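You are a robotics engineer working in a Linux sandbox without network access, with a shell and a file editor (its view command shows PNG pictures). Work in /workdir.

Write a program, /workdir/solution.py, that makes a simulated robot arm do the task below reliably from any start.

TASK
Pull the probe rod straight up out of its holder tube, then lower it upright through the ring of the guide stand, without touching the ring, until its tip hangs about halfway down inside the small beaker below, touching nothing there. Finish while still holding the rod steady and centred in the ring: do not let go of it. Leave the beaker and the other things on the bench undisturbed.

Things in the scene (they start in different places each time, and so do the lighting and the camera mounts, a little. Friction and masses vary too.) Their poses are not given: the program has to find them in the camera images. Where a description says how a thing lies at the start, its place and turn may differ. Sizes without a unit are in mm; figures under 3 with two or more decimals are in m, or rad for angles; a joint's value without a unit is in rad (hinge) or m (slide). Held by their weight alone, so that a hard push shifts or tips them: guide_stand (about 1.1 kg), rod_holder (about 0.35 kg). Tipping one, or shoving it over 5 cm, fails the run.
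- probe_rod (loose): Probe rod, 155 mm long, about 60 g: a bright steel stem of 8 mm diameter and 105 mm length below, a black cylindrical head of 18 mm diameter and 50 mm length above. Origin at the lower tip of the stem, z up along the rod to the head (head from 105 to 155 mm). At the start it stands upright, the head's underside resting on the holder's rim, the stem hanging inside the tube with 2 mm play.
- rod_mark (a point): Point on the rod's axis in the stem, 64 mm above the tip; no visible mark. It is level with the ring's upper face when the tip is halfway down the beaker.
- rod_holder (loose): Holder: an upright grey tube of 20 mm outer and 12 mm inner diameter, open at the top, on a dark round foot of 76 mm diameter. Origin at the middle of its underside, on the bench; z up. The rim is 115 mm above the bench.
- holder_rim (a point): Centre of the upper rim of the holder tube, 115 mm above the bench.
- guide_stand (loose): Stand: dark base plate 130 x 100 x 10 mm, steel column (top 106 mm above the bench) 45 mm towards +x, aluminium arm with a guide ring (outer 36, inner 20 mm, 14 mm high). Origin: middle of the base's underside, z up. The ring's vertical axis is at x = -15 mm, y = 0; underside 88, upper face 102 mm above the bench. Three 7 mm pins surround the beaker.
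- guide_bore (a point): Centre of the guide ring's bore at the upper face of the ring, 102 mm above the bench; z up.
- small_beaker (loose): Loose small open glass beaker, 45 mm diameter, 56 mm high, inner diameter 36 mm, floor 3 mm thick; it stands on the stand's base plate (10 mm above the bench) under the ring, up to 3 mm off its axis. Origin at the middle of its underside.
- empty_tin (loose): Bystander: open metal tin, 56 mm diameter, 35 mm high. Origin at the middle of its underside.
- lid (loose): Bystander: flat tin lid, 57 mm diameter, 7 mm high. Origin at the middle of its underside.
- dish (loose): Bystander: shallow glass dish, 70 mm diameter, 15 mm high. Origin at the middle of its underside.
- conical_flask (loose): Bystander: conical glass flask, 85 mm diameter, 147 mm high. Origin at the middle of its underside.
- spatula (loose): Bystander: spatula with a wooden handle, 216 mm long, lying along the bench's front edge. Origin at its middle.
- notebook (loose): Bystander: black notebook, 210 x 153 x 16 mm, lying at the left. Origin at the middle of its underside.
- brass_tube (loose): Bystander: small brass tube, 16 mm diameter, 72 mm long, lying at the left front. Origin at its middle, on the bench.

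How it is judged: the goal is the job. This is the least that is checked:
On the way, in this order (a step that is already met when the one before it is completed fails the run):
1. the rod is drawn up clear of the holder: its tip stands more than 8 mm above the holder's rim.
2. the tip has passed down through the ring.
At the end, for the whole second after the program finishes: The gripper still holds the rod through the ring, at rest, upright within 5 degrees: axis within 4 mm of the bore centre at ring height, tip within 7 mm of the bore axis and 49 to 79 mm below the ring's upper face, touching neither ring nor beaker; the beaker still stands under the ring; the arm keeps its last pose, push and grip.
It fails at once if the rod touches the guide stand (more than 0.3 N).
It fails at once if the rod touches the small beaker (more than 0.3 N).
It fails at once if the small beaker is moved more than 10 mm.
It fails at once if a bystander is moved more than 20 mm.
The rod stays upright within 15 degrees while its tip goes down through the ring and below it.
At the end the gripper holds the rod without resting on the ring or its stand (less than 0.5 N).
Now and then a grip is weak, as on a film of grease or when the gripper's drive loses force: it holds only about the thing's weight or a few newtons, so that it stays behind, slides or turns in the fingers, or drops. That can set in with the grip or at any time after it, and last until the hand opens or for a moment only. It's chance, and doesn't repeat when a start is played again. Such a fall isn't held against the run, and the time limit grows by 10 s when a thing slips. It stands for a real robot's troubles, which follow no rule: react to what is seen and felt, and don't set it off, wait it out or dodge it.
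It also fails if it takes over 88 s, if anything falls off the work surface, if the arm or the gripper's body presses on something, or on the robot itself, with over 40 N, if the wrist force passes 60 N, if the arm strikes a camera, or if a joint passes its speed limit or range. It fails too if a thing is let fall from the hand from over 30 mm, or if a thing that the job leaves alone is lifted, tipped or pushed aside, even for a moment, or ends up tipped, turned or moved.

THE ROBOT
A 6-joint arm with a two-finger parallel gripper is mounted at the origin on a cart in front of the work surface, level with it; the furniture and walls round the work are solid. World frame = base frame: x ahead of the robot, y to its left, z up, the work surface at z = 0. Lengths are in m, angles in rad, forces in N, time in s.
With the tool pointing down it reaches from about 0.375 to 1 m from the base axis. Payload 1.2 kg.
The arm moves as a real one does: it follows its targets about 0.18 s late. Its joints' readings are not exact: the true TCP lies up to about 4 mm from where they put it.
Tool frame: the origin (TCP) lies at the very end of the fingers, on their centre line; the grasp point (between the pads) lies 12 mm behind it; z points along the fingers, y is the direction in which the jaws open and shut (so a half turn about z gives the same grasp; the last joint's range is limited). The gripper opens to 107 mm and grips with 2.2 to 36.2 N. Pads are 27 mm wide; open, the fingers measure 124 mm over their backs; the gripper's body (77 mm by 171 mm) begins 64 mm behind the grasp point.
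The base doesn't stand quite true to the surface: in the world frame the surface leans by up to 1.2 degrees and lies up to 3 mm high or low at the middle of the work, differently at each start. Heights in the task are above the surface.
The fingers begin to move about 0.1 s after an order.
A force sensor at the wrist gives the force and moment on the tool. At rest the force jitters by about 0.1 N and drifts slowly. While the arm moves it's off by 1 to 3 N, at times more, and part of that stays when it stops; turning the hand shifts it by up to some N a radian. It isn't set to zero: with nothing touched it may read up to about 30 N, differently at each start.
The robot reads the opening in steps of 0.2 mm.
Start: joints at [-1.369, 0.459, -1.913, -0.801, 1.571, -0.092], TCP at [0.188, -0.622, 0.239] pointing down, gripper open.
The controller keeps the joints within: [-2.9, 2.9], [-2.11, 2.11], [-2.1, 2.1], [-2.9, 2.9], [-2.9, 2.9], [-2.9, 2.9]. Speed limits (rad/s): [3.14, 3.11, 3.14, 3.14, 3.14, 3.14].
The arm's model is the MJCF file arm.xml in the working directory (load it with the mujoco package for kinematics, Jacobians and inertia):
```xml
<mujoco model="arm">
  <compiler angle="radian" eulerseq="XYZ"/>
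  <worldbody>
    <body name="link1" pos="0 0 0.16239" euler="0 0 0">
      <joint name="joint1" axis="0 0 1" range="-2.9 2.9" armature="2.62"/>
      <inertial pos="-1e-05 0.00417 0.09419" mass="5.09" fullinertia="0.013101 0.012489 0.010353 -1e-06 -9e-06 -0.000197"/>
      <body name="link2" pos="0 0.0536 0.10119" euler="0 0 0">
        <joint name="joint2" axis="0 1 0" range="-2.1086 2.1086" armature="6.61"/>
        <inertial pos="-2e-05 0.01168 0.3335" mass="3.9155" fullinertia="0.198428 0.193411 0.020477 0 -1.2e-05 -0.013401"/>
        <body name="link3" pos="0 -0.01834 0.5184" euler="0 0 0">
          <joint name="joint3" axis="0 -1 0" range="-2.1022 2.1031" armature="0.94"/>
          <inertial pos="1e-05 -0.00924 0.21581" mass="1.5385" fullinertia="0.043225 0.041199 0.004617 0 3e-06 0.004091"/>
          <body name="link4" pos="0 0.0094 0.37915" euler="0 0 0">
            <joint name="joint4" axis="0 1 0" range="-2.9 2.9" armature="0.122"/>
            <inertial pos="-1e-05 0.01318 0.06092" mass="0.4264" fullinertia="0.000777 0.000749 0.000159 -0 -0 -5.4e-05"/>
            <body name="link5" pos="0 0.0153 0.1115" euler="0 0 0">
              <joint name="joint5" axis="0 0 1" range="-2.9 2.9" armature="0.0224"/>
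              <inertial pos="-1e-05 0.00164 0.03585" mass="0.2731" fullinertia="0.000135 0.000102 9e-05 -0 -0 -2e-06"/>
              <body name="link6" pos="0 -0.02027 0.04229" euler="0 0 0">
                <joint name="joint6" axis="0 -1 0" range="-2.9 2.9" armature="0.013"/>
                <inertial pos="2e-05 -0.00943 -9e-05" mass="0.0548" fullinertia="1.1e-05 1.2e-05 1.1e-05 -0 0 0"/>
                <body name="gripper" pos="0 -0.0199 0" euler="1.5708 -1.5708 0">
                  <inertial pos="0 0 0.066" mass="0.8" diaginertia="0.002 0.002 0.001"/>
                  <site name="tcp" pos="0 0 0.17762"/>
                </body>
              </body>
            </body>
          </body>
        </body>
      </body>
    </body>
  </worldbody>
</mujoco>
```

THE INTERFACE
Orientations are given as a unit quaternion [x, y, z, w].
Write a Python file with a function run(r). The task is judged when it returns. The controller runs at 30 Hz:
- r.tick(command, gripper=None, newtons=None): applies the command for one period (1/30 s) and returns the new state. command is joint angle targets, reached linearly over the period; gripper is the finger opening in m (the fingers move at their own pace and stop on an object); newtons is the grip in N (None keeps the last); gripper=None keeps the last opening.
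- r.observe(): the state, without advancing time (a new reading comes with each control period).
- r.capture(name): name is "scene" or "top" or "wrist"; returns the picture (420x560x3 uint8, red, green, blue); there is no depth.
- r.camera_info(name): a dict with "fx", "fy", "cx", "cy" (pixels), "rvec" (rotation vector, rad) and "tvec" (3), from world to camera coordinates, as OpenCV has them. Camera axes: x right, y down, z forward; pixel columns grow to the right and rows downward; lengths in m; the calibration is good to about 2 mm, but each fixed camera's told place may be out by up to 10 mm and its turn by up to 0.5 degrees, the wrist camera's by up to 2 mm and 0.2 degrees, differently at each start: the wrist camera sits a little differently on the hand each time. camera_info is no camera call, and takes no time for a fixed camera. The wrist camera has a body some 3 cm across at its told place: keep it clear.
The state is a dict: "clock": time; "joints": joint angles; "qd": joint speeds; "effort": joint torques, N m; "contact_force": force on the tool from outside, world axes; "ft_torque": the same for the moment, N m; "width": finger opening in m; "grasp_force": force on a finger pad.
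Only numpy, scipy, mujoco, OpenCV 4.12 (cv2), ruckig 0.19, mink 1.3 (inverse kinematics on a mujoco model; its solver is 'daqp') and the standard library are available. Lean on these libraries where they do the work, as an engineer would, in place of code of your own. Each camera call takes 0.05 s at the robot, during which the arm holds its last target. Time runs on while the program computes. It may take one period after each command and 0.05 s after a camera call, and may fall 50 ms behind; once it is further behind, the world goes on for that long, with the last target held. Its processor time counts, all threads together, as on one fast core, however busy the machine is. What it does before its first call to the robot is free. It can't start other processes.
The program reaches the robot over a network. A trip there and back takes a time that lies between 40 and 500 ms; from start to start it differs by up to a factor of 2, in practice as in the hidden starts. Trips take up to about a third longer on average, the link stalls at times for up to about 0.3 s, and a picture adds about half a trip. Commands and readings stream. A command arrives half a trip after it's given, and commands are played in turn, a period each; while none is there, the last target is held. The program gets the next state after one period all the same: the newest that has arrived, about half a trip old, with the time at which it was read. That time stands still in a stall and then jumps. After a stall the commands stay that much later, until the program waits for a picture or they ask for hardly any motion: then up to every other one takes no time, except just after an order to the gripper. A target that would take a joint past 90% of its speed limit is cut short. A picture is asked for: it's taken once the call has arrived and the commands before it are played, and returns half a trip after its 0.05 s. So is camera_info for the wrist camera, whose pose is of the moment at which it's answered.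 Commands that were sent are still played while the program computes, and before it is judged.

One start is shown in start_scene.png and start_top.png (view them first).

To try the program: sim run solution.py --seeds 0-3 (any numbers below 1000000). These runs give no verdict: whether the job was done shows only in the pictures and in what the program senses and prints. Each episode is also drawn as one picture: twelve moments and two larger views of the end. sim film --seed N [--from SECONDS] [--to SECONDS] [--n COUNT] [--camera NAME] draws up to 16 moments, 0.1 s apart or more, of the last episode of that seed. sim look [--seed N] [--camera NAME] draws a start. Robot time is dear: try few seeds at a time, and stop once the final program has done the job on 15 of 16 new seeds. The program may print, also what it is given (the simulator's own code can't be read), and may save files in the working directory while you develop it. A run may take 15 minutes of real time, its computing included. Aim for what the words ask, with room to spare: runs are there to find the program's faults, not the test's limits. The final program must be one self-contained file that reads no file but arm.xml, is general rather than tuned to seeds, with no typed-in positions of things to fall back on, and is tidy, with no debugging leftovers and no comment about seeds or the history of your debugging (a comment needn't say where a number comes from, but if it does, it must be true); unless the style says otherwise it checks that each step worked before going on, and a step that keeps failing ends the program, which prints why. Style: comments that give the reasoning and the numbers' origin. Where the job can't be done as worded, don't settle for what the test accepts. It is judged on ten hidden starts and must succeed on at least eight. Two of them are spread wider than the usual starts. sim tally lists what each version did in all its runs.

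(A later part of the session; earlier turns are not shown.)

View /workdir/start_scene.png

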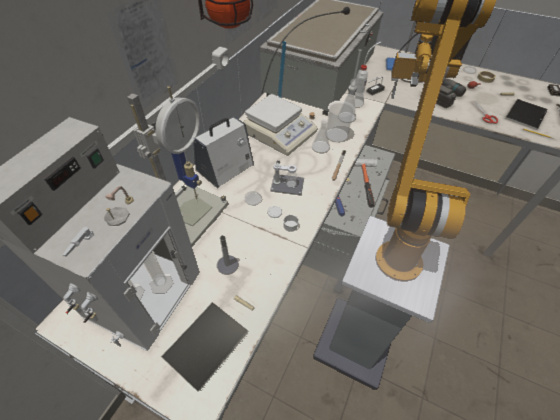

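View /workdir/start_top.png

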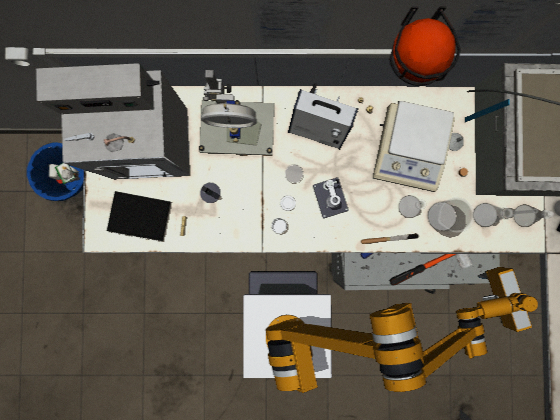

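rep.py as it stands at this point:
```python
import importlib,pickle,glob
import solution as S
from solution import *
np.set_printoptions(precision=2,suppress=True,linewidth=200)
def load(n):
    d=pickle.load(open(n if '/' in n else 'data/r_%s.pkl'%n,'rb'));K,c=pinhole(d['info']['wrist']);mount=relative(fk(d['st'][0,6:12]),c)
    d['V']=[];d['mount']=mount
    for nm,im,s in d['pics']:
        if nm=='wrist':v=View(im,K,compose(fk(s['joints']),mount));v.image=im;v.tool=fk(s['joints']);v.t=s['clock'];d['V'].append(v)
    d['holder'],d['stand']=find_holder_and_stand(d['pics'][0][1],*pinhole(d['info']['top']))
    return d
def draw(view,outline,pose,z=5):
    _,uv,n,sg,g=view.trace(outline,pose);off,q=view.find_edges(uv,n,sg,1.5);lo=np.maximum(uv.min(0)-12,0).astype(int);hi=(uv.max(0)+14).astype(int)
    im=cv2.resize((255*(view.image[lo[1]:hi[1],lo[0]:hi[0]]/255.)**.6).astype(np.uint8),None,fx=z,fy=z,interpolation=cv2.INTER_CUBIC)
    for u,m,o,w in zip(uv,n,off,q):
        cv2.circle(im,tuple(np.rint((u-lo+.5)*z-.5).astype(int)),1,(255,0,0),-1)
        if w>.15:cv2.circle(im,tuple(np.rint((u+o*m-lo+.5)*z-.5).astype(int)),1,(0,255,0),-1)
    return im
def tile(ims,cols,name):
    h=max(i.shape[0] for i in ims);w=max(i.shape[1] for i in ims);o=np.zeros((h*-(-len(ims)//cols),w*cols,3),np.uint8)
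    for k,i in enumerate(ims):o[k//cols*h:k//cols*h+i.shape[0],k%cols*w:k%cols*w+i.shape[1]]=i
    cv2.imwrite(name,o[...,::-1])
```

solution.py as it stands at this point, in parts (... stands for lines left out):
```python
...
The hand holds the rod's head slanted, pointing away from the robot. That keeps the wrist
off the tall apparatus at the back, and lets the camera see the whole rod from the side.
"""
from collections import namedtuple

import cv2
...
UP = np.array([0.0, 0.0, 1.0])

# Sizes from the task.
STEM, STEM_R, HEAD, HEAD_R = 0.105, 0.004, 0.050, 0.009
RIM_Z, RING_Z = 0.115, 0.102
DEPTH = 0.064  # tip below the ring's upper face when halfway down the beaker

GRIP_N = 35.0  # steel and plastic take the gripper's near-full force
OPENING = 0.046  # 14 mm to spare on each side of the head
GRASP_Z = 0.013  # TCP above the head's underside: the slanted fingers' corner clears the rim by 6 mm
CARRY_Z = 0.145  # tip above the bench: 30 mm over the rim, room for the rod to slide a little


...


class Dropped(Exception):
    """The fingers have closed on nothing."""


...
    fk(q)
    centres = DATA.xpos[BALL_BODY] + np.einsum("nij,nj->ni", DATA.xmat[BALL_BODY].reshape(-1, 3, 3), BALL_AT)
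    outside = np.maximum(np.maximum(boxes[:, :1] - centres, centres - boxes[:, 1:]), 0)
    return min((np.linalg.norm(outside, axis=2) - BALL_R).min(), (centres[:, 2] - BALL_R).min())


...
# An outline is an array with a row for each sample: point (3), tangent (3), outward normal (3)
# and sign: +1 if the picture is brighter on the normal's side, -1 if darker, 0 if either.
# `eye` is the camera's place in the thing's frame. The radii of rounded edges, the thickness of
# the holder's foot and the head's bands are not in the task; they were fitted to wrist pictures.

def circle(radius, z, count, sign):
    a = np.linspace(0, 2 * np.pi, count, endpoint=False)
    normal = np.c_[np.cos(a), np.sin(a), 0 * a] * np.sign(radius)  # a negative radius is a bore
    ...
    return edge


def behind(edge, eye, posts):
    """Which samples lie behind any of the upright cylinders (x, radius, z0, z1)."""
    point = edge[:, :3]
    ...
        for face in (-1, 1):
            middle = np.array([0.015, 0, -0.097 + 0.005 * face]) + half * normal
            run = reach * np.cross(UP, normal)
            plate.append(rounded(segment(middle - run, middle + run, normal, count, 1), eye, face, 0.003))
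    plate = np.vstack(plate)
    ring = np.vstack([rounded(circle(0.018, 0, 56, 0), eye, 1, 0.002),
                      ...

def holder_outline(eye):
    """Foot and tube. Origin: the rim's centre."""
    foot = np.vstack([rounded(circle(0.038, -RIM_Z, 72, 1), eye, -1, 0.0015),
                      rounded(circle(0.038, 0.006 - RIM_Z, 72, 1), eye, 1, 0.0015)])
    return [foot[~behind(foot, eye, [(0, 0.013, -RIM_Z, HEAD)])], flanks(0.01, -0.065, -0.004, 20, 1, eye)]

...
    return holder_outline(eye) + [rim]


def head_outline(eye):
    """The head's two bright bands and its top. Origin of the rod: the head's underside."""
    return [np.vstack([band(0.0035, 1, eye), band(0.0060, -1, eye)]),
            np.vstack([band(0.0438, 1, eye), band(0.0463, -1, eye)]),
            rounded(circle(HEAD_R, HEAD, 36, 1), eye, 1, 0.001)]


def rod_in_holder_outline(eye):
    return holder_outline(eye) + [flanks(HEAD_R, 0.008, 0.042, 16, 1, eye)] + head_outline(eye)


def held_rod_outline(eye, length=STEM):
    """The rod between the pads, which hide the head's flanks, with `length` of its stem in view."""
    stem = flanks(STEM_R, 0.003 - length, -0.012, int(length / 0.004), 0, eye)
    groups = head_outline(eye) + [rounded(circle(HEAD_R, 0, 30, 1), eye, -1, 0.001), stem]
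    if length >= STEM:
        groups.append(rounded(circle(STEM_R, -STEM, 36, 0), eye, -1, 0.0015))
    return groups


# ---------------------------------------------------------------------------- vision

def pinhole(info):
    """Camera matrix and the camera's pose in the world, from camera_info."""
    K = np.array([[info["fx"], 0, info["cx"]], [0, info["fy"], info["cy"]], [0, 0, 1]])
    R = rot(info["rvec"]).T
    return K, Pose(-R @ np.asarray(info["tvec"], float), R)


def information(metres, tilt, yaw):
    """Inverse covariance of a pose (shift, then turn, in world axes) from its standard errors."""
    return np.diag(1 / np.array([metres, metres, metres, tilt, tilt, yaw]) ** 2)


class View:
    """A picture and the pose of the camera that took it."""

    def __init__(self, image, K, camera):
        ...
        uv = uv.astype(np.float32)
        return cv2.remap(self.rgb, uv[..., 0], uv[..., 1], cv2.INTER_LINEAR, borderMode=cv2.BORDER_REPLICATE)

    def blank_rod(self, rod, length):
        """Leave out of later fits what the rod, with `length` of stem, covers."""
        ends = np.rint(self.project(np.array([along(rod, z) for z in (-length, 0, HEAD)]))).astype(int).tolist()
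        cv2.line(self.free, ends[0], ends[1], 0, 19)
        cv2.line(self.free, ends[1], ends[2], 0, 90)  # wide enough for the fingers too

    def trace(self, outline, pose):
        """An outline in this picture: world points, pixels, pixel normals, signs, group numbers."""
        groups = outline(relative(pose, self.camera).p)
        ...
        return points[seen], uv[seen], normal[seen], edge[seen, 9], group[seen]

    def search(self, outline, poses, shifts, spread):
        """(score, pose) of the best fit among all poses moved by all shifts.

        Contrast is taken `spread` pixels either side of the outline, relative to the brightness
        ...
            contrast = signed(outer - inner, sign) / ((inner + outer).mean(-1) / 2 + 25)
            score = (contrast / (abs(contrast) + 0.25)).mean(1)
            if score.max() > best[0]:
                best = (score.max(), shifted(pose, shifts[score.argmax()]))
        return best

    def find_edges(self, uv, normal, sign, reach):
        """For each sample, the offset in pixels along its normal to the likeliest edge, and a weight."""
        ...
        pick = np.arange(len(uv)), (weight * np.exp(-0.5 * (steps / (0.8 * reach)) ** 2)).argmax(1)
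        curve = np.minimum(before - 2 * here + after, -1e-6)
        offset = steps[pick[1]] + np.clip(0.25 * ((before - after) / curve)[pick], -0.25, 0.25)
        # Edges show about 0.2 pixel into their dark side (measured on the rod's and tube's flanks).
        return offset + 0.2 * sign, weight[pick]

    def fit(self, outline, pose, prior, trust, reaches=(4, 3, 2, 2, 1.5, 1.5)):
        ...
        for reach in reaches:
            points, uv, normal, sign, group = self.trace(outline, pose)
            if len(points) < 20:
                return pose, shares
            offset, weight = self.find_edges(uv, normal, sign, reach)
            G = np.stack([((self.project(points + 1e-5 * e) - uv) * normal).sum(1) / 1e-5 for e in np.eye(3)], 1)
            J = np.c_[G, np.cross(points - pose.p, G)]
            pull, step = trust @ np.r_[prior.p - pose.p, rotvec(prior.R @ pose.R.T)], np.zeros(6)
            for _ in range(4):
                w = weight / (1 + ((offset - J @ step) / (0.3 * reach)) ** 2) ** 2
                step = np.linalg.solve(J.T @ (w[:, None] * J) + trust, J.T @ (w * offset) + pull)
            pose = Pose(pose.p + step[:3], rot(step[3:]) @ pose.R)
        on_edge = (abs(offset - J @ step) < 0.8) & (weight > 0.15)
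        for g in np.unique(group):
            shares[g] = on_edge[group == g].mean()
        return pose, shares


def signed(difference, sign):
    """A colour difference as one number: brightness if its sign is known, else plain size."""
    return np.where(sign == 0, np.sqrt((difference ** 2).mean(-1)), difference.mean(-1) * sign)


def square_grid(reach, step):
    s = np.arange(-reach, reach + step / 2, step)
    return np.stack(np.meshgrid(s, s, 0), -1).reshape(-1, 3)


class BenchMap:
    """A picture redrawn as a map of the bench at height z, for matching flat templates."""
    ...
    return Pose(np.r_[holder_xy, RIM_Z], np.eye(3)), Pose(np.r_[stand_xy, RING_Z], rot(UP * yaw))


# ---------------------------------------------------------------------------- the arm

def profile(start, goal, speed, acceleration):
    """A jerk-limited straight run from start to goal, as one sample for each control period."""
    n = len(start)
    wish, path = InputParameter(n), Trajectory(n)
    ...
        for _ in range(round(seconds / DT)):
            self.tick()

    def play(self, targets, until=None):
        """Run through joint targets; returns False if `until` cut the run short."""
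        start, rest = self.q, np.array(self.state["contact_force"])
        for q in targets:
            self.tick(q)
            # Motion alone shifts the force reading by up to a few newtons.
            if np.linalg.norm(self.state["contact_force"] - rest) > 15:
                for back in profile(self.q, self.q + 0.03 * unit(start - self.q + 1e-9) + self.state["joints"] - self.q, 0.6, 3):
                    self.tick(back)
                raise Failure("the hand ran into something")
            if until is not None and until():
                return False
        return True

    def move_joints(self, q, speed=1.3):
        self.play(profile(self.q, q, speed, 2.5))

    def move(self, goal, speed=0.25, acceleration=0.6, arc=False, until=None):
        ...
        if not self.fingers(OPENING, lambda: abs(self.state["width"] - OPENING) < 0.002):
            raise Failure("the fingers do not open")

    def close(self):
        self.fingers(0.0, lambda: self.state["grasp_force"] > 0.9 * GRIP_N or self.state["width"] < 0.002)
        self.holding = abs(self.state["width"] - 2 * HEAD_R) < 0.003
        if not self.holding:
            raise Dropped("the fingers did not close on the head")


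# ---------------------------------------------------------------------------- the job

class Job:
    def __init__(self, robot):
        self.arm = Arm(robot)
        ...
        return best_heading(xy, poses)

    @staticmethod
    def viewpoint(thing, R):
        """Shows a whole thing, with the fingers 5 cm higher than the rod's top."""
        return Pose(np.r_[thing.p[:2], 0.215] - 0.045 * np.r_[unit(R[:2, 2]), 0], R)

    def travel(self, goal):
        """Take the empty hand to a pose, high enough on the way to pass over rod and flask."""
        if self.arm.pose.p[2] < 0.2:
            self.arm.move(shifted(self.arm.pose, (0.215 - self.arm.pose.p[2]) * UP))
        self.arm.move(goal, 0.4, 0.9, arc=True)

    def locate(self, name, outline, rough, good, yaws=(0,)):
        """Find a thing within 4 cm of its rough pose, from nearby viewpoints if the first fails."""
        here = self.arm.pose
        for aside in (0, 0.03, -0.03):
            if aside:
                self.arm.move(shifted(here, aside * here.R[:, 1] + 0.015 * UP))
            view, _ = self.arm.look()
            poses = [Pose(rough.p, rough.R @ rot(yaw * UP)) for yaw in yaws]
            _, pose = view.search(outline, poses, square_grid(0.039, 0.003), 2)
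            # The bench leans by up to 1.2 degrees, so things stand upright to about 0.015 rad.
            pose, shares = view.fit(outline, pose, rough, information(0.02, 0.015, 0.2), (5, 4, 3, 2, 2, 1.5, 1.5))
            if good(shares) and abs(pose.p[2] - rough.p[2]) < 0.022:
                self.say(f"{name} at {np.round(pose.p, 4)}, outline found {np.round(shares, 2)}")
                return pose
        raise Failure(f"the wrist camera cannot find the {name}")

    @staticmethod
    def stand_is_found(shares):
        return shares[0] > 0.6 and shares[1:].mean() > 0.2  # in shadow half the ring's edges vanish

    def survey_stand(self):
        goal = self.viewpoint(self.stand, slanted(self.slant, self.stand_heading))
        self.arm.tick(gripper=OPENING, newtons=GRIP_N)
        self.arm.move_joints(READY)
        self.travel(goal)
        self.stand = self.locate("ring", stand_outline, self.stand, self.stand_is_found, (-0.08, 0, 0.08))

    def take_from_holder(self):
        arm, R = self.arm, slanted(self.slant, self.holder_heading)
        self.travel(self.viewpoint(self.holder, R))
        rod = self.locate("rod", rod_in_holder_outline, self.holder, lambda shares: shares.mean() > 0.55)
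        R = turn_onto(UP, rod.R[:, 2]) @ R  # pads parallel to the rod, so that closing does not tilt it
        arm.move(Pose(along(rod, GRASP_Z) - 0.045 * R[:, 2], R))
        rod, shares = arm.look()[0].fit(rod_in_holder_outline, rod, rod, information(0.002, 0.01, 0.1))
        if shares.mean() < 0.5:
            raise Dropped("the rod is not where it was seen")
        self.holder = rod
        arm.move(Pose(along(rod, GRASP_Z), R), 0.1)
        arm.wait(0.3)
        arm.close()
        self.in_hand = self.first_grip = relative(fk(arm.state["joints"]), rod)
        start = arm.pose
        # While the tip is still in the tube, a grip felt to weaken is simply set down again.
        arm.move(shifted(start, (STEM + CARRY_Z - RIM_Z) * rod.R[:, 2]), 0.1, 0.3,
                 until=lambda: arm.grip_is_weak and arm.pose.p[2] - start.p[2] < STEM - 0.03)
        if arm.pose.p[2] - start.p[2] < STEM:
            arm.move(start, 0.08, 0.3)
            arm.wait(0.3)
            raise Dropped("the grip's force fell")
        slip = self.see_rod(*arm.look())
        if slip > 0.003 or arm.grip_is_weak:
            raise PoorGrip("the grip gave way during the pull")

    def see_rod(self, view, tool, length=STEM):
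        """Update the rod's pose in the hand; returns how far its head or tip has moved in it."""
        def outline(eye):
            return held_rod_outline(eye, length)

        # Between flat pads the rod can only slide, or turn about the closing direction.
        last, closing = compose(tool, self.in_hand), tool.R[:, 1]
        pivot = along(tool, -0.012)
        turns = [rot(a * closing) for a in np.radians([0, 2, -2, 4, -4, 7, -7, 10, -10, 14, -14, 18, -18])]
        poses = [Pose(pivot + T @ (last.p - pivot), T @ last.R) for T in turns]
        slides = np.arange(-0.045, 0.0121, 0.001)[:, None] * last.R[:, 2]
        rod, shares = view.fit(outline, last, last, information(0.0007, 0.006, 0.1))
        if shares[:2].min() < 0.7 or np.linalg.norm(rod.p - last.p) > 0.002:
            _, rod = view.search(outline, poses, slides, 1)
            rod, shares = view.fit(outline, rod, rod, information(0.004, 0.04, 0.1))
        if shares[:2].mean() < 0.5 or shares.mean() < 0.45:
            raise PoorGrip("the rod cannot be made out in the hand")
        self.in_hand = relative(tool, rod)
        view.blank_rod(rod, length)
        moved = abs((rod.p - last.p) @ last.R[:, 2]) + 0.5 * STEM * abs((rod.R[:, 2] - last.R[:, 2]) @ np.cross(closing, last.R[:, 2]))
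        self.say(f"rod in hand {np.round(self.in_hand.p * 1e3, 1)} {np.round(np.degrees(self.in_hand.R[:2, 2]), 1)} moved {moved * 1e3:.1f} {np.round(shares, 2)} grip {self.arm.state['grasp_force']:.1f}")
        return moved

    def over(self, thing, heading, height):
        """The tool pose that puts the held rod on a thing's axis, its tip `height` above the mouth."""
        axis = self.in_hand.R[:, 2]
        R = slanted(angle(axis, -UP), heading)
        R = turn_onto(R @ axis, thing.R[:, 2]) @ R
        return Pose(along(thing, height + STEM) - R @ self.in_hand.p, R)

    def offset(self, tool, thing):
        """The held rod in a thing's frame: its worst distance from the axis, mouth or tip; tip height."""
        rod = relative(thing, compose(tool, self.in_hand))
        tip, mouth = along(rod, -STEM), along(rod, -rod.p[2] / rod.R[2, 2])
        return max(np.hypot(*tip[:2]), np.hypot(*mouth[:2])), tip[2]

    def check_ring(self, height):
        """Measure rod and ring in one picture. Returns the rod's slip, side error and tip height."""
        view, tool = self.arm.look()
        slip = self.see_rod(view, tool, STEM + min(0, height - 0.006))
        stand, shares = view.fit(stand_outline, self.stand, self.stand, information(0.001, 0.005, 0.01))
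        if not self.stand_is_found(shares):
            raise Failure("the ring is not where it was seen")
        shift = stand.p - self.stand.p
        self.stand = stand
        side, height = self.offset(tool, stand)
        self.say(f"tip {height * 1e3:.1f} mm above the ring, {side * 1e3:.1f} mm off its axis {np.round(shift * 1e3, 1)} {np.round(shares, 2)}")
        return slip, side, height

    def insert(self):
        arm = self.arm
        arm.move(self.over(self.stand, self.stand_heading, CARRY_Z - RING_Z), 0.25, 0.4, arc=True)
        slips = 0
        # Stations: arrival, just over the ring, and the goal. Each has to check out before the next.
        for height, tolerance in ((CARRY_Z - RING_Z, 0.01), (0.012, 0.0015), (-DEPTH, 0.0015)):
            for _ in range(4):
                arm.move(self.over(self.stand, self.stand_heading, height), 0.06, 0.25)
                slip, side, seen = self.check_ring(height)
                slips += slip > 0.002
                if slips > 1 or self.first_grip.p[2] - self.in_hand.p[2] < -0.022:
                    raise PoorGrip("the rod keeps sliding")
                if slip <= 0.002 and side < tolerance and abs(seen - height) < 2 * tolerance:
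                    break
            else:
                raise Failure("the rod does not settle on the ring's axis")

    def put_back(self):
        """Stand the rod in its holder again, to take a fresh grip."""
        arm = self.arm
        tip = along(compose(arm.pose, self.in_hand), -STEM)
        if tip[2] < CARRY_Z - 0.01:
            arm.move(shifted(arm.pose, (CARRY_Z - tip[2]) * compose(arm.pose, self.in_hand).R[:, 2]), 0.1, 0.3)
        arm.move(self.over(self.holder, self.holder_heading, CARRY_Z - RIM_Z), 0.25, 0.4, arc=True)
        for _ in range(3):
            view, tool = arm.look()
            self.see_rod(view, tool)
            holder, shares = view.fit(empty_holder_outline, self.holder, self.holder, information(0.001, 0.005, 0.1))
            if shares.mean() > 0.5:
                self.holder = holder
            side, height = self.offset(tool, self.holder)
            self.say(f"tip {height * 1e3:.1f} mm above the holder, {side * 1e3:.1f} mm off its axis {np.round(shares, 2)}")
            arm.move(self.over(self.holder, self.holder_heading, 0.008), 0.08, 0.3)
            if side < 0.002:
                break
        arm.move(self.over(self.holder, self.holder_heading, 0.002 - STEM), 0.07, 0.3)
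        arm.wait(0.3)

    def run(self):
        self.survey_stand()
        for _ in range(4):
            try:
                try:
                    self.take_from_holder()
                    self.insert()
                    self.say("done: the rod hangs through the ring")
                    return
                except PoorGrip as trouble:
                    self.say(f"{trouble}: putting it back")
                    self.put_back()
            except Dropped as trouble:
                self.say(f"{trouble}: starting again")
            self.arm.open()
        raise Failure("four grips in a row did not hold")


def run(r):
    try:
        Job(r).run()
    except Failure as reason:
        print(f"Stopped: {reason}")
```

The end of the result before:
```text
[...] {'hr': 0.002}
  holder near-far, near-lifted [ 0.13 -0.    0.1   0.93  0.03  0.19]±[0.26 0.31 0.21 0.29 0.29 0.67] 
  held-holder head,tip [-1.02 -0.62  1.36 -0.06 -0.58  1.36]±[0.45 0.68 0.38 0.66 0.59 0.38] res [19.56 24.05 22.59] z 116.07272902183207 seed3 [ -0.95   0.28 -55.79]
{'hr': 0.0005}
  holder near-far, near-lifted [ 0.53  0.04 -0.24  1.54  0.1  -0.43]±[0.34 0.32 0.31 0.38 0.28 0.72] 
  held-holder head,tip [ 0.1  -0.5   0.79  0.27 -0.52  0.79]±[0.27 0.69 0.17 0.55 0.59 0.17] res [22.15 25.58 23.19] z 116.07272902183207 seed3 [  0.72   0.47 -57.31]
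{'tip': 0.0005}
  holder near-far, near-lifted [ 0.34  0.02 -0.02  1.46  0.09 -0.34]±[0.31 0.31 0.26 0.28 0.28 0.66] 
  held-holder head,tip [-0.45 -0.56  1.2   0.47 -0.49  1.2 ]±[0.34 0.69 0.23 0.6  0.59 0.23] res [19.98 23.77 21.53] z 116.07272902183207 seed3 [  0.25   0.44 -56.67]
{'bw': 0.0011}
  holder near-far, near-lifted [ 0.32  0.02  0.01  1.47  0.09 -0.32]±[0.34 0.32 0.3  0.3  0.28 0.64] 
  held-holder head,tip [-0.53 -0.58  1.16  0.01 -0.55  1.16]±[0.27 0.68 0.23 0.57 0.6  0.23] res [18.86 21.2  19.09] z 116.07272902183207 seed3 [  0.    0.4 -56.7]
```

```bash
cd /workdir; python - <<'E'
s=open('solution.py').read()
def rep(a,b,n=1):
    global s
    assert s.count(a)>=1,a
    s=s.replace(a,b)
def between(a,b,new):
    global s
    i=s.index(a);j=s.index(b,i) if b else len(s);s=s[:i]+new+s[j:]
rep("from collections import namedtuple","from collections import deque, namedtuple")
rep('''    """The fingers have closed on nothing."""''','''    """The hand does not have the rod, or has set it down, and must fetch it anew."""''')
rep("STEM, STEM_R, HEAD, HEAD_R = 0.105, 0.004, 0.050, 0.009\nRIM_Z, RING_Z = 0.115, 0.102\n","STEM, STEM_R, HEAD, HEAD_R = 0.105, 0.004, 0.050, 0.009\nRIM_Z, RING_Z, BEAKER_FLOOR_Z = 0.115, 0.102, 0.013\n")
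between("def band(","def behind(",'''def band(z, eye):
    """Both edges of a bright band round the head, on the part that the pads cannot hide."""
    edges = np.vstack([circle(0.0092, z - 0.0011, 60, 1), circle(0.0092, z + 0.0011, 60, -1)])
    edges = edges[edges[:, 6:8] @ unit(eye[:2]) > 0.75]
    edges[:, 6:9] = UP
    return edges


''')
rep("eye, face, 0.003)","eye, face, 0.0015)")
rep("72, 1), eye, -1, 0.0015)","72, 1), eye, -1, 0.002)");rep("72, 1), eye, 1, 0.0015)","72, 1), eye, 1, 0.002)")
rep("""# the holder's foot and the head's bands are not in the task; they were fitted to wrist pictures.""","""# the holder's foot and the head's bands are not in the task; they were fitted to wrist pictures.
# The plate's rounding sets the stand's apparent range, so it was matched to where the ring's
# walls were found by touch.""")
between("def head_outline(","# ---------------------------------------------------------------------------- vision",'''def head_outline(eye):
    """The head's two bands and its top. Origin of the rod: the head's underside."""
    return [band(0.005, eye), band(0.045, eye), rounded(circle(HEAD_R, HEAD, 36, 1), eye, 1, 0.001)]


def rod_in_holder_outline(eye):
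    return head_outline(eye) + [flanks(HEAD_R, 0.008, 0.042, 16, 1, eye)] + holder_outline(eye)


def held_rod_outline(eye):
    """The rod between the pads, which hide the head's flanks."""
    return head_outline(eye) + [rounded(circle(HEAD_R, 0, 30, 1), eye, -1, 0.001),
                                flanks(STEM_R, 0.003 - STEM, -0.012, 26, 0, eye),
                                rounded(circle(STEM_R, -STEM, 36, 0), eye, -1, 0.0015)]


def free_rod_outline(eye):
    return held_rod_outline(eye) + [flanks(HEAD_R, 0.008, 0.042, 16, 1, eye)]


def shows_rod(shares):
    """Both bands must fit: a single one can be mimicked by the glint on the holder's rim."""
    return shares[:2].min() > 0.5 and shares.mean() > 0.5


def shows_stand(shares):
    return shares[0] > 0.45 and shares.mean() > 0.45  # in shadow half the ring's edges vanish


''')
rep('''    return np.diag(1 / np.array([metres, metres, metres, tilt, tilt, yaw]) ** 2)''','''    return np.diag(1 / np.r_[np.broadcast_to(metres, 3), tilt, tilt, yaw] ** 2)''')
between("    def blank_rod(","    def trace(",'''    def blank_rod(self, rod):
        """Leave out of later fits what the held rod covers."""
        ends = np.rint(self.project(np.array([along(rod, z) for z in (-STEM, 0, HEAD)]))).astype(int).tolist()
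        cv2.line(self.free, ends[0], ends[1], 0, 19)
        cv2.line(self.free, ends[1], ends[2], 0, 90)  # wide enough for the fingers too

''')
rep("(score, pose) of the best fit among all poses moved by all shifts.","The best match among all poses moved by all shifts.")
rep("""shifts[score.argmax()]))
        return best
""","""shifts[score.argmax()]))
        return best[1]
""")
rep("""        # Edges show about 0.2 pixel into their dark side (measured on the rod's and tube's flanks).
        return offset + 0.2 * sign""","""        # Edges show about a quarter pixel into their dark side (measured on the head's flanks).
        return offset + 0.25 * sign""")
rep('''        return pose, shares


def signed(''','''        return pose, shares

    def find(self, outline, poses, shifts, trust):
        """Search, then fit. poses[0] is the expected pose, believed as far as `trust` says."""
        seen = self.search(outline, poses, shifts, 2)
        # The search leaves the range open. Fits start from several, all with the thing's lower end
        # (about a stem's length below its origin) at the same place in the picture.
        sight = unit(along(seen, -STEM) - self.camera.p)
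        fits = [self.fit(outline, shifted(seen, d * sight), Pose(poses[0].p, seen.R), trust)
                for d in (0, -0.006, 0.006, -0.012, 0.012)]
        return max(fits, key=lambda fit: fit[1].sum())


def signed(''')
rep('''

# ---------------------------------------------------------------------------- the arm
''','''

def find_fallen_rod(image, before, K, camera):
    """Rough pose of a rod lying on the bench: a rod-shaped outline that an earlier picture lacks."""
    bench = BenchMap(image, K, camera, HEAD_R, 0.003)
    bench.spectrum -= BenchMap(before, K, camera, HEAD_R, 0.003).spectrum
    head, stem, end = np.linspace(0, HEAD, 24), np.linspace(-STEM, -0.01, 20), 1j * np.linspace(-0.006, 0.006, 6)
    points = np.r_[head + 1j * HEAD_R, head - 1j * HEAD_R, stem + 0.005j, stem - 0.005j, end + HEAD, end]
    normals = np.repeat([1j, -1j, 1j, -1j, 1, -1], [24, 24, 20, 20, 6, 6])
    yaws = np.radians(np.arange(-180, 180, 5))
    score = np.array([bench.match(points * turn, normals * turn) for turn in np.exp(1j * yaws)])
    if score.max() < 0.35:
        raise Failure("the fallen rod is nowhere to be seen")
    (xy, cell), = bench.peaks(score.max(0), 1, 0)
    # It rests on its tip and on the head's lower edge, so it slopes a little.
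    slope = np.arctan((HEAD_R - STEM_R) / STEM)
    return Pose(np.r_[xy, HEAD_R], rot(yaws[score[:, cell[0], cell[1]].argmax()] * UP) @ rot([0, np.pi / 2 - slope, 0]))


# ---------------------------------------------------------------------------- the arm
''')
between("    def play(","    def move_joints(",'''    def play(self, targets, until=None):
        """Run through joint targets, unless `until` cuts the run short; returns whether it ended."""
        recent = deque([self.state], maxlen=15)
        for q in targets:
            self.tick(q)
            # Moving and turning shift the force reading too, but by much less in half a second.
            if np.linalg.norm(self.state["contact_force"] - recent[0]["contact_force"]) > 18:
                for back in profile(self.q, recent[0]["joints"], 1.0, 5.0):
                    self.tick(back)
                raise Failure("the hand ran into something")
            recent.append(self.state)
            if until is not None and until():
                return False
        return True

''')
rep('''    def move_joints(self, q, speed=1.3):
        self.play(profile(self.q, q, speed, 2.5))''','''    def move_joints(self, q, speed=1.3):
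        self.play(profile(self.q, q, speed, 2 * speed))''')
between("    def close(self):","# ---------------------------------------------------------------------------- the job",'''    def close(self):
        self.fingers(0.0, lambda: self.state["grasp_force"] > 1 or self.state["width"] < 0.002)
        self.wait(0.2)  # for the force to build up
        self.holding = abs(self.state["width"] - 2 * HEAD_R) < 0.003
        if not self.holding:
            raise Dropped("the fingers did not close on the head")


''')
between("class Job:",None,'''def viewpoint(thing, R):
    """Shows a whole thing to the wrist camera, with the fingers 5 cm higher than the rod's top."""
    return Pose(np.r_[thing.p[:2], VIEW_Z] - 0.045 * np.r_[unit(R[:2, 2]), 0], R)


def plan_heading(thing, slant):
    """(merit, heading) for all the work at the holder or the stand."""
    xy, low = thing.p[:2], RIM_Z + GRASP_Z
    # The place may be 2 cm out, so reach is also tried that much nearer the base.
    points = [np.r_[xy, low], np.r_[xy, CARRY_Z + STEM + GRASP_Z], np.r_[xy - 0.02 * unit(xy), low - 0.008]]

    def poses(heading):
        R = slanted(slant, heading)
        return [Pose(p, R) for p in points] + [viewpoint(thing, R)]

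    return best_heading(xy, poses)


def grasp_pose(rod, slant, heading):
    """The slanted grasp on a standing rod, pads parallel to it so that closing does not tilt it."""
    return Pose(along(rod, GRASP_Z), turn_onto(UP, rod.R[:, 2]) @ slanted(slant, heading))


def backed_off(tool, distance):
    return Pose(along(tool, -distance), tool.R)


class Job:
    def __init__(self, robot):
        self.arm = Arm(robot)
        self.top_camera = pinhole(robot.camera_info("top"))
        self.first_picture = robot.capture("top")
        self.holder, self.stand = find_holder_and_stand(self.first_picture, *self.top_camera)
        self.in_hand = None  # the rod's pose in the tool frame
        # The least slant gives the best view; more keeps the wrist further from the furniture.
        plans = []
        for slant in np.radians([30, 38, 46]):
            at_holder, at_stand = plan_heading(self.holder, slant), plan_heading(self.stand, slant)
            plans.append((min(at_holder[0], at_stand[0]), slant, at_holder[1], at_stand[1]))
            if plans[-1][0] > 0.025:
                break
        merit, self.slant, self.holder_heading, self.stand_heading = max(plans, key=lambda plan: plan[0])
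        if merit < -0.015:  # the keep-out boxes and the balls are generous by about this much
            raise Failure("holder or stand cannot be reached clear of the furniture")

    def say(self, text):
        print(f"{self.arm.state['clock']:5.1f} s  {text}")

    # ---- finding and fetching

    def rise(self):
        """Take the empty hand up high enough to pass over rod and flask."""
        tool = self.arm.pose
        if tool.p[2] < VIEW_Z - 0.01:
            self.arm.move(shifted(tool, (VIEW_Z - tool.p[2]) * UP))

    def travel(self, goal):
        self.rise()
        self.arm.move(goal, 0.4, 0.9, arc=True)

    def locate(self, outline, good, poses, shifts, trust, tries):
        """A thing's pose from the wrist camera, stepping aside for further tries; None if unseen."""
        here = self.arm.pose
        for aside in (0, 0.025, -0.025)[:tries]:
            if aside:
                self.arm.move(shifted(here, aside * here.R[:, 1] + 0.015 * UP))
            pose, shares = self.arm.look()[0].find(outline, poses, shifts, trust)
            if good(shares) and abs(pose.p[2] - poses[0].p[2]) < 0.022:
                return pose
        return None

    def survey_stand(self):
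        """Done first, with the hand empty, so that the rod can be carried straight to the ring."""
        self.arm.tick(gripper=OPENING, newtons=GRIP_N)
        self.arm.move_joints(READY)
        self.travel(viewpoint(self.stand, slanted(self.slant, self.stand_heading)))
        poses = [Pose(self.stand.p, self.stand.R @ rot(yaw * UP)) for yaw in (0, -0.08, 0.08)]
        self.stand = self.locate(stand_outline, shows_stand, poses, square_grid(0.039, 0.003), ROUGHLY, 3)
        if self.stand is None:
            raise Failure("the wrist camera cannot find the stand")
        self.say(f"ring at {np.round(self.stand.p, 4)}")

    def grip(self, rod, outline, grasp_for, trust):
        """Close in on a rod that has been seen, measure it again from 45 mm away, and grip it."""
        arm = self.arm
        arm.move(backed_off(grasp_for(rod), 0.045))
        closer, shares = arm.look()[0].fit(outline, rod, rod, trust)
        if not shows_rod(shares):
            raise Dropped("the rod is not where it was seen")
        arm.move(grasp_for(closer), 0.1)
        arm.wait(0.3)
        arm.close()
        self.in_hand = relative(fk(arm.state["joints"]), closer)

    def take_from_holder(self, tries):
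        """Grip the rod and pull it out; returns False if it is not in the holder."""
        arm = self.arm
        self.travel(viewpoint(self.holder, slanted(self.slant, self.holder_heading)))
        rod = self.locate(rod_in_holder_outline, shows_rod, [self.holder], square_grid(0.039, 0.003), ROUGHLY, tries)
        if rod is None:
            return False
        self.say(f"rod in its holder at {np.round(rod.p, 4)}")
        self.holder = rod
        self.grip(rod, rod_in_holder_outline, lambda r: grasp_pose(r, self.slant, self.holder_heading), CLOSELY)
        # While the tip is well down the tube, a grip felt to weaken is simply set down again.
        start = arm.pose
        if not arm.move(shifted(start, (STEM + CARRY_Z - RIM_Z) * rod.R[:, 2]), 0.1, 0.3,
                        until=lambda: arm.grip_is_weak and arm.pose.p[2] - start.p[2] < STEM - 0.02):
            self.lower_into_holder(start)
            raise Dropped("the grip lost its force")
        if self.see_rod()[0] > 0.003 or arm.grip_is_weak:
            raise PoorGrip("the grip gave way during the pull")
        return True

    def take_from_ring(self):
        """Fetch a rod that fell through the ring and stands in the beaker; False if it is not there."""
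        arm = self.arm
        self.travel(viewpoint(self.stand, slanted(self.slant, self.stand_heading)))
        # With 6 mm of play in the ring and 14 mm in the beaker, it leans by up to 0.23 rad.
        leans = sorted((v for v in square_grid(0.21, 0.07) if np.linalg.norm(v) < 0.25), key=np.linalg.norm)
        poses = [Pose(along(self.stand, BEAKER_FLOOR_Z + STEM - RING_Z), rot(v)) for v in leans]
        trust = information([0.01, 0.01, 0.002], 0.1, 0.1)
        rod = self.locate(free_rod_outline, shows_rod, poses, square_grid(0.012, 0.0015), trust, 1)
        if rod is None:
            return False
        self.say("the rod stands in the beaker")
        self.grip(rod, free_rod_outline, lambda r: grasp_pose(r, self.slant, self.stand_heading),
                  information(0.002, 0.05, 0.1))
        # Upright and centred first, which takes it away from the ring's wall; then right out.
        arm.move(self.over(self.stand, self.stand_heading, -DEPTH), 0.04, 0.2)
        arm.move(self.over(self.stand, self.stand_heading, CARRY_Z - RING_Z), 0.08, 0.3)
        return True

    def take_from_bench(self):
        """Pick up a rod that lies on the bench and turn it upright."""
        arm = self.arm
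        self.rise()
        arm.move_joints(READY)
        arm.move_joints(np.r_[-1.4, READY[1:]])  # out of the top camera's way
        arm.wait(0.3)
        rough = find_fallen_rod(arm.robot.capture("top"), self.first_picture, *self.top_camera)
        rough = shifted(rough, (self.holder.p[2] - RIM_Z + self.stand.p[2] - RING_Z) / 2 * UP)
        self.say(f"the rod lies at {np.round(rough.p, 3)}")

        def grasp_for(rod):
            # The same grasp on the rod as ever, camera towards the tip, here with upright pads.
            # The TCP is 2 mm over the axis so that the fingers' corner clears the bench.
            closing = unit(np.cross(UP, rod.R[:, 2]))
            frame = np.c_[np.cross(closing, rod.R[:, 2]), closing, rod.R[:, 2]]
            return Pose(along(rod, GRASP_Z) + 0.002 * UP, frame @ slanted(BENCH_SLANT, 0))

        grasp = grasp_for(rough)
        poses = [Pose(np.r_[backed_off(grasp, 0.09).p[:2], VIEW_Z], grasp.R), backed_off(grasp, 0.09), grasp]
        things = [[np.r_[t.p[:2] - r, 0], np.r_[t.p[:2] + r, t.p[2]]] for t, r in ((self.holder, 0.012), (self.stand, 0.03))]
        boxes = np.vstack([FURNITURE, FLASK_PATCH, things])
        joints = [ik(pose) for pose in poses]
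        merit, heading = plan_heading(self.stand, BENCH_SLANT)
        if merit < 0 or any(q is None or clearance(q, boxes) < 0 for q in joints):
            raise Failure("the fallen rod lies where the hand cannot take it")
        arm.move_joints(np.r_[joints[0][0], READY[1:]])
        arm.move_joints(joints[0])
        arm.move(poses[1])
        turns = [Pose(rough.p, rot(yaw * UP) @ rough.R) for yaw in (0, -0.04, 0.04, -0.08, 0.08, -0.12, 0.12)]
        rod = self.locate(free_rod_outline, shows_rod, turns, square_grid(0.036, 0.002),
                          information([0.03, 0.03, 0.005], 0.03, 0.1), 2)
        if rod is None:
            raise Failure("the wrist camera cannot find the fallen rod")
        self.grip(rod, free_rod_outline, grasp_for, information(0.003, 0.02, 0.05))
        arm.move(poses[0], 0.2, 0.4)
        self.stand_heading, self.holder_heading = heading, plan_heading(self.holder, BENCH_SLANT)[1]
        self.slant = BENCH_SLANT
        # The turn is made well above everything, where the stem can swing freely.
        arm.move_joints(np.r_[arm.q[0], READY[1:]], 0.9)
        self.see_rod()
        arm.move(self.over(self.stand, self.stand_heading, CARRY_Z - RING_Z + 0.04), 0.25, 0.4, arc=True)

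    def fetch_again(self, lost_at):
        """Look for the rod where it can have gone from the place where the hand lost it."""
        def near(thing):
            return np.linalg.norm(lost_at[:2] - thing.p[:2]) < 0.05

        if not (near(self.holder) and self.take_from_holder(2) or near(self.stand) and self.take_from_ring()):
            self.take_from_bench()

    # ---- with the rod in the hand

    def see_rod(self):
        """Update the rod's pose in the hand. Returns how far it has slipped, the view and the tool pose."""
        for _ in range(3):
            view, tool = self.arm.look()
            last, closing, pivot = compose(tool, self.in_hand), tool.R[:, 1], along(tool, -0.012)
            rod, shares = view.fit(held_rod_outline, last, last, information(0.001, 0.006, 0.1))
            if shares[:2].min() < 0.75 or np.linalg.norm(rod.p - last.p) > 0.002:
                # Between flat pads it can only slide, or turn about the closing direction.
                turns = [rot(a * closing) for a in np.radians(np.arange(-20, 21, 2))]
                poses = [Pose(pivot + T @ (last.p - pivot), T @ last.R) for T in turns]
                slid = view.search(held_rod_outline, poses, np.arange(-0.04, 0.012, 0.001)[:, None] * last.R[:, 2], 1)
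                other = view.fit(held_rod_outline, slid, slid, information(0.004, 0.04, 0.1))
                if other[1].sum() > shares.sum():
                    rod, shares = other
            if shows_rod(shares):
                self.in_hand = relative(tool, rod)
                view.blank_rod(rod)
                # Sideways the change is not slip: the pads centre the rod as they close.
                moved = np.array([along(rod, z) - along(last, z) for z in (0, -STEM)])
                return np.linalg.norm(np.cross(moved, closing), axis=1).max(), view, tool
            self.arm.move(shifted(self.arm.pose, 0.004 * last.R[:, 2]))  # changes the background
        raise Failure("the rod cannot be made out in the hand")

    def over(self, thing, heading, height):
        """The tool pose that puts the held rod on a thing's axis, its tip `height` above the mouth."""
        axis = self.in_hand.R[:, 2]
        R = slanted(angle(axis, -UP), heading)
        R = turn_onto(R @ axis, thing.R[:, 2]) @ R
        return Pose(along(thing, height + STEM) - R @ self.in_hand.p, R)

    def offset(self, tool, thing):
        """The held rod's distance from a thing's axis (the worse of tip and mouth), and its tip's height."""
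        rod = relative(thing, compose(tool, self.in_hand))
        tip, mouth = along(rod, -STEM), along(rod, -rod.p[2] / rod.R[2, 2])
        return max(np.hypot(*tip[:2]), np.hypot(*mouth[:2])), tip[2]

    def insert(self):
        """Lower the rod by stations; at each, rod and ring must check out before it goes on."""
        arm, slips = self.arm, 0
        arm.move(self.over(self.stand, self.stand_heading, CARRY_Z - RING_Z), 0.25, 0.4, arc=True)
        # Tip height and allowed side error: on arrival, just over the ring (6 mm play), at the goal.
        for height, tolerance in ((CARRY_Z - RING_Z, 0.004), (0.012, 0.0015), (-DEPTH, 0.001)):
            for attempt in range(5):
                arm.move(self.over(self.stand, self.stand_heading, height), 0.06, 0.25)
                slip, view, tool = self.see_rod()
                stand, shares = view.fit(stand_outline, self.stand, self.stand, CLOSELY)
                if not shows_stand(shares):
                    stand, shares = view.find(stand_outline, [self.stand], square_grid(0.015, 0.002), ROUGHLY)
                if shows_stand(shares):
                    self.stand = stand
                side, seen = self.offset(tool, self.stand)
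                self.say(f"tip {seen * 1e3:+.1f} mm from the ring's face, rod {side * 1e3:.1f} mm off its axis")
                if slip > 0.0025:
                    slips += 1
                    self.say(f"the rod has slipped {slip * 1e3:.0f} mm")
                    in_pads = HEAD + self.in_hand.p @ self.in_hand.R[:, 2]
                    if slips > 1 or in_pads < 0.015:
                        raise PoorGrip("the rod is working its way out of the fingers")
                # Later attempts are allowed a little more, still far inside the task's 4 mm.
                elif shows_stand(shares) and side < tolerance + 0.0003 * attempt and abs(seen - height) < 0.004:
                    break
            else:
                raise Failure("the rod is not seen to settle on the ring's axis")

    def lower_into_holder(self, seated):
        # Stop 3 mm short, so that the head is never pressed on the rim; it drops that last bit.
        self.arm.move(shifted(seated, 0.003 * self.holder.R[:, 2]), 0.07, 0.3)
        self.arm.wait(0.3)

    def put_back(self):
        """Stand the rod in its holder again, to take a fresh grip."""
        arm = self.arm
        rod = compose(arm.pose, self.in_hand)
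        arm.move(shifted(arm.pose, max(0, CARRY_Z - along(rod, -STEM)[2]) * rod.R[:, 2]), 0.1, 0.3)
        arm.move(self.over(self.holder, self.holder_heading, CARRY_Z - RIM_Z - 0.01), 0.25, 0.4, arc=True)
        for _ in range(4):
            _, view, tool = self.see_rod()
            holder, shares = view.fit(empty_holder_outline, self.holder, self.holder, CLOSELY)
            if shares.mean() > 0.5:
                self.holder = holder
                if self.offset(tool, holder)[0] < 0.0015:  # the tube has 2 mm play
                    self.lower_into_holder(self.over(holder, self.holder_heading, -STEM))
                    return
            arm.move(self.over(self.holder, self.holder_heading, 0.015), 0.08, 0.3)
        raise Failure("the rod cannot be lined up with its holder")

    def run(self):
        self.survey_stand()
        lost_at = None
        for _ in range(4):  # about as many as the time allows
            try:
                try:
                    if lost_at is not None:
                        self.fetch_again(lost_at)
                    elif not self.take_from_holder(3):
                        raise Failure("the wrist camera cannot find the rod in its holder")
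                    self.insert()
                    self.say("done: the rod hangs centred in the ring, its tip halfway down the beaker")
                    return
                except PoorGrip as trouble:
                    self.say(f"{trouble}; putting it back")
                    self.put_back()
            except Dropped as trouble:
                self.say(f"{trouble}; taking a new grip")
            lost_at = fk(self.arm.state["joints"]).p
            self.arm.open()
        raise Failure("four grips in a row did not hold")


def run(r):
    try:
        Job(r).run()
    except Failure as reason:
        print(f"Stopped: {reason}")
''')
rep('''CARRY_Z = 0.145''','''VIEW_Z = 0.215  # height of the empty hand for looking and travelling
BENCH_SLANT = np.radians(50)  # for a lying rod: with less, the gripper's body would come down on a tin
CARRY_Z = 0.145''')
rep('''class View:
''','''# How well a standing thing's pose is known before a fit: from the top camera, or from an earlier
# wrist picture. The bench leans by up to 1.2 degrees, so things are upright to about 0.015 rad.
ROUGHLY = information(0.02, 0.015, 0.2)
CLOSELY = information(0.002, 0.007, 0.02)


class View:
''')
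rep('''    return min((np.linalg.norm(outside, axis=2) - BALL_R).min(), (centres[:, 2] - BALL_R).min())''','''    return min((np.linalg.norm(outside, axis=2) - BALL_R).min(), (centres[:, 2] - BALL_R).min())''')
open('solution.py','w').write(s)
E
cat > an16.py <<'E'
from rep import *
import time
mx=[]
for f in sorted(glob.glob('data/r_*')):
    d=load(f);V=d['V'];t=time.time();r=d['stand']
    p,s=V[0].find(stand_outline,[Pose(r.p,r.R@rot(y*UP)) for y in(0,-.08,.08)],square_grid(.039,.003),ROUGHLY)
    h,s2=V[1].find(rod_in_holder_outline,[d['holder']],square_grid(.039,.003),ROUGHLY);h2,s3=V[2].fit(rod_in_holder_outline,h,h,CLOSELY)
    F=d['st'][:,3:6];print(f,p.p*1e3,s,h.p*1e3,s2,(h2.p-h.p)*1e3,s3.min().round(2),round(time.time()-t,2),'dF',np.linalg.norm(F[15:]-F[:-15],axis=1).max().round(1))
for a in (46,50,55,60):
  for xy in((.42,0),(.5,0),(.5,.15),(.5,-.2),(.58,-.05)):
    o=''
    for yaw in np.radians(np.arange(-180,180,15)):
        rod=Pose(np.r_[xy,.009],rot((yaw+np.pi)*UP)@rot([0,np.pi/2-.048,0]))
        closing = unit(np.cross(UP, rod.R[:, 2]));frame = np.c_[np.cross(closing, rod.R[:, 2]), closing, rod.R[:, 2]]
        g=Pose(along(rod, GRASP_Z) + 0.002 * UP, frame @ slanted(np.radians(a), 0))
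        qs=[ik(p) for p in (Pose(np.r_[backed_off(g, 0.09).p[:2], VIEW_Z], g.R), backed_off(g, 0.09), g)]
        o+='.' if any(q is None for q in qs) else 'c' if min(map(clearance,qs))<0 else '#' if np.ptp(qs,axis=0).max()<1.5 else 'j'
    print(a,xy,o,g.R[:,2],g.R[:,0])
E
python an16.py
```

```text
data/r_25792.pkl [368.67 235.58 109.19] [1.   0.62 0.89] [ 476.96 -119.67  120.86] [1.   1.   0.28 1.   1.   1.  ] [ 0.82  0.12 -0.77] 0.95 0.61 dF 12.1
data/r_32536.pkl [ 427.06 -236.09   99.92] [1.   0.73 0.96] [510.06 347.49 122.95] [1.   1.   1.   1.   0.89 1.  ] [ 0.27 -0.36  0.36] 0.72 0.43 dF 4.9
data/r_39038.pkl [419.94 264.58 101.55] [1.   0.89 0.98] [ 505.87 -271.36  121.67] [1.   1.   0.89 1.   1.   0.95] [ 0.32  0.38 -0.04] 0.89 0.4 dF 4.0
data/r_47370.pkl [410.49 175.42  99.2 ] [0.99 0.83 0.98] [463.78 -99.45 115.1 ] [1.   1.   1.   1.   0.94 1.  ] [ 0.38 -0.08 -0.21] 0.95 0.51 dF 4.8
data/r_48198.pkl [433.55 110.72 104.65] [0.99 0.61 0.93] [ 519.06 -283.54  116.52] [1.   1.   0.67 1.   0.98 1.  ] [ 1.02 -0.66 -0.99] 0.79 0.49 dF 4.1
data/r_50643.pkl [ 488.55 -224.39   99.18] [1.   0.74 0.94] [487.44 219.14 115.56] [1.   1.   0.94 1.   1.   1.  ] [ 0.36 -0.23 -0.04] 0.89 0.3 dF 3.3
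data/r_51359.pkl [440.78 217.86 103.9 ] [0.98 0.8  0.96] [ 470.6  -116.68  117.42] [1. 1. 1. 1. 1. 1.] [ 0.68  0.   -0.52] 0.95 0.37 dF 6.1
data/r_58254.pkl [386.81 222.57 102.73] [1.   0.94 0.98] [ 582.97 -165.51  111.26] [1.   1.   0.26 0.94 1.   1.  ] [ 0.72  0.15 -0.38] 0.21 0.41 dF 4.9
data/r_61688.pkl [ 507.38 -114.52  105.16] [0.83 0.86 0.95] [542.12 310.34 117.67] [1.   1.   0.26 1.   1.   1.  ] [ 1.07  0.33 -0.93] 0.5 0.45 dF 5.1
data/r_63863.pkl [435.13 275.19 109.31] [0.78 0.6  1.  ] [427.02 -68.57 118.79] [1.   1.   1.   1.   0.97 1.  ] [0.2  0.13 0.02] 0.95 0.46 dF 5.1
data/r_64563.pkl [ 534.26 -165.08  103.66] [0.88 0.73 0.9 ] [569.39 261.21 114.88] [1.   1.   0.37 0.94 0.94 1.  ] [ 0.7   0.08 -0.71] 0.92 0.47 dF 4.5
data/r_67668.pkl [457.17 283.89 105.46] [1.   0.86 0.96] [ 413.58 -285.97  112.82] [1.   1.   0.47 0.97 0.97 0.95] [ 0.66 -0.53 -0.78] 0.79 0.42 dF 3.6
46 (0.42, 0) .....c###.......##cc.... [-0.64  0.17 -0.75] [-0.73  0.19  0.66]
46 (0.5, 0) ......cc##.....##cc..... [-0.64  0.17 -0.75] [-0.73  0.19  0.66]
46 (0.5, 0.15) .......cc###...###cc.... [-0.64  0.17 -0.75] [-0.73  0.19  0.66]
46 (0.5, -0.2) .....cc##...##ccc....... [-0.64  0.17 -0.75] [-0.73  0.19  0.66]
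46 (0.58, -0.05) ......ccc##..###cc...... [-0.64  0.17 -0.75] [-0.73  0.19  0.66]
50 (0.42, 0) ....cc###.......##cc.... [-0.58  0.16 -0.8 ] [-0.77  0.21  0.61]
50 (0.5, 0) .....ccc###...###cc..... [-0.58  0.16 -0.8 ] [-0.77  0.21  0.61]
50 (0.5, 0.15) .......cc###...###cc.... [-0.58  0.16 -0.8 ] [-0.77  0.21  0.61]
50 (0.5, -0.2) ....ccc###..##ccc....... [-0.58  0.16 -0.8 ] [-0.77  0.21  0.61]
50 (0.58, -0.05) ......ccc##..###cc...... [-0.58  0.16 -0.8 ] [-0.77  0.21  0.61]
55 (0.42, 0) ....cc###.......##c#c... [-0.52  0.14 -0.85] [-0.82  0.22  0.53]
55 (0.5, 0) .....ccc###...####cc.... [-0.52  0.14 -0.85] [-0.82  0.22  0.53]
55 (0.5, 0.15) ......ccc###..####cc.... [-0.52  0.14 -0.85] [-0.82  0.22  0.53]
55 (0.5, -0.2) ....ccc###..##cccc...... [-0.52  0.14 -0.85] [-0.82  0.22  0.53]
55 (0.58, -0.05) ......ccc##..###cc...... [-0.52  0.14 -0.85] [-0.82  0.22  0.53]
60 (0.42, 0) ...ccc####.....######c.. [-0.44  0.12 -0.89] [-0.86  0.23  0.46]
60 (0.5, 0) ....cccc###..#####cc.... [-0.44  0.12 -0.89] [-0.86  0.23  0.46]
60 (0.5, 0.15) ......ccc###..####ccc... [-0.44  0.12 -0.89] [-0.86  0.23  0.46]
60 (0.5, -0.2) ....ccc###..##cccc...... [-0.44  0.12 -0.89] [-0.86  0.23  0.46]
60 (0.58, -0.05) .....ccccc#..##cccc..... [-0.44  0.12 -0.89] [-0.86  0.23  0.46]
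```

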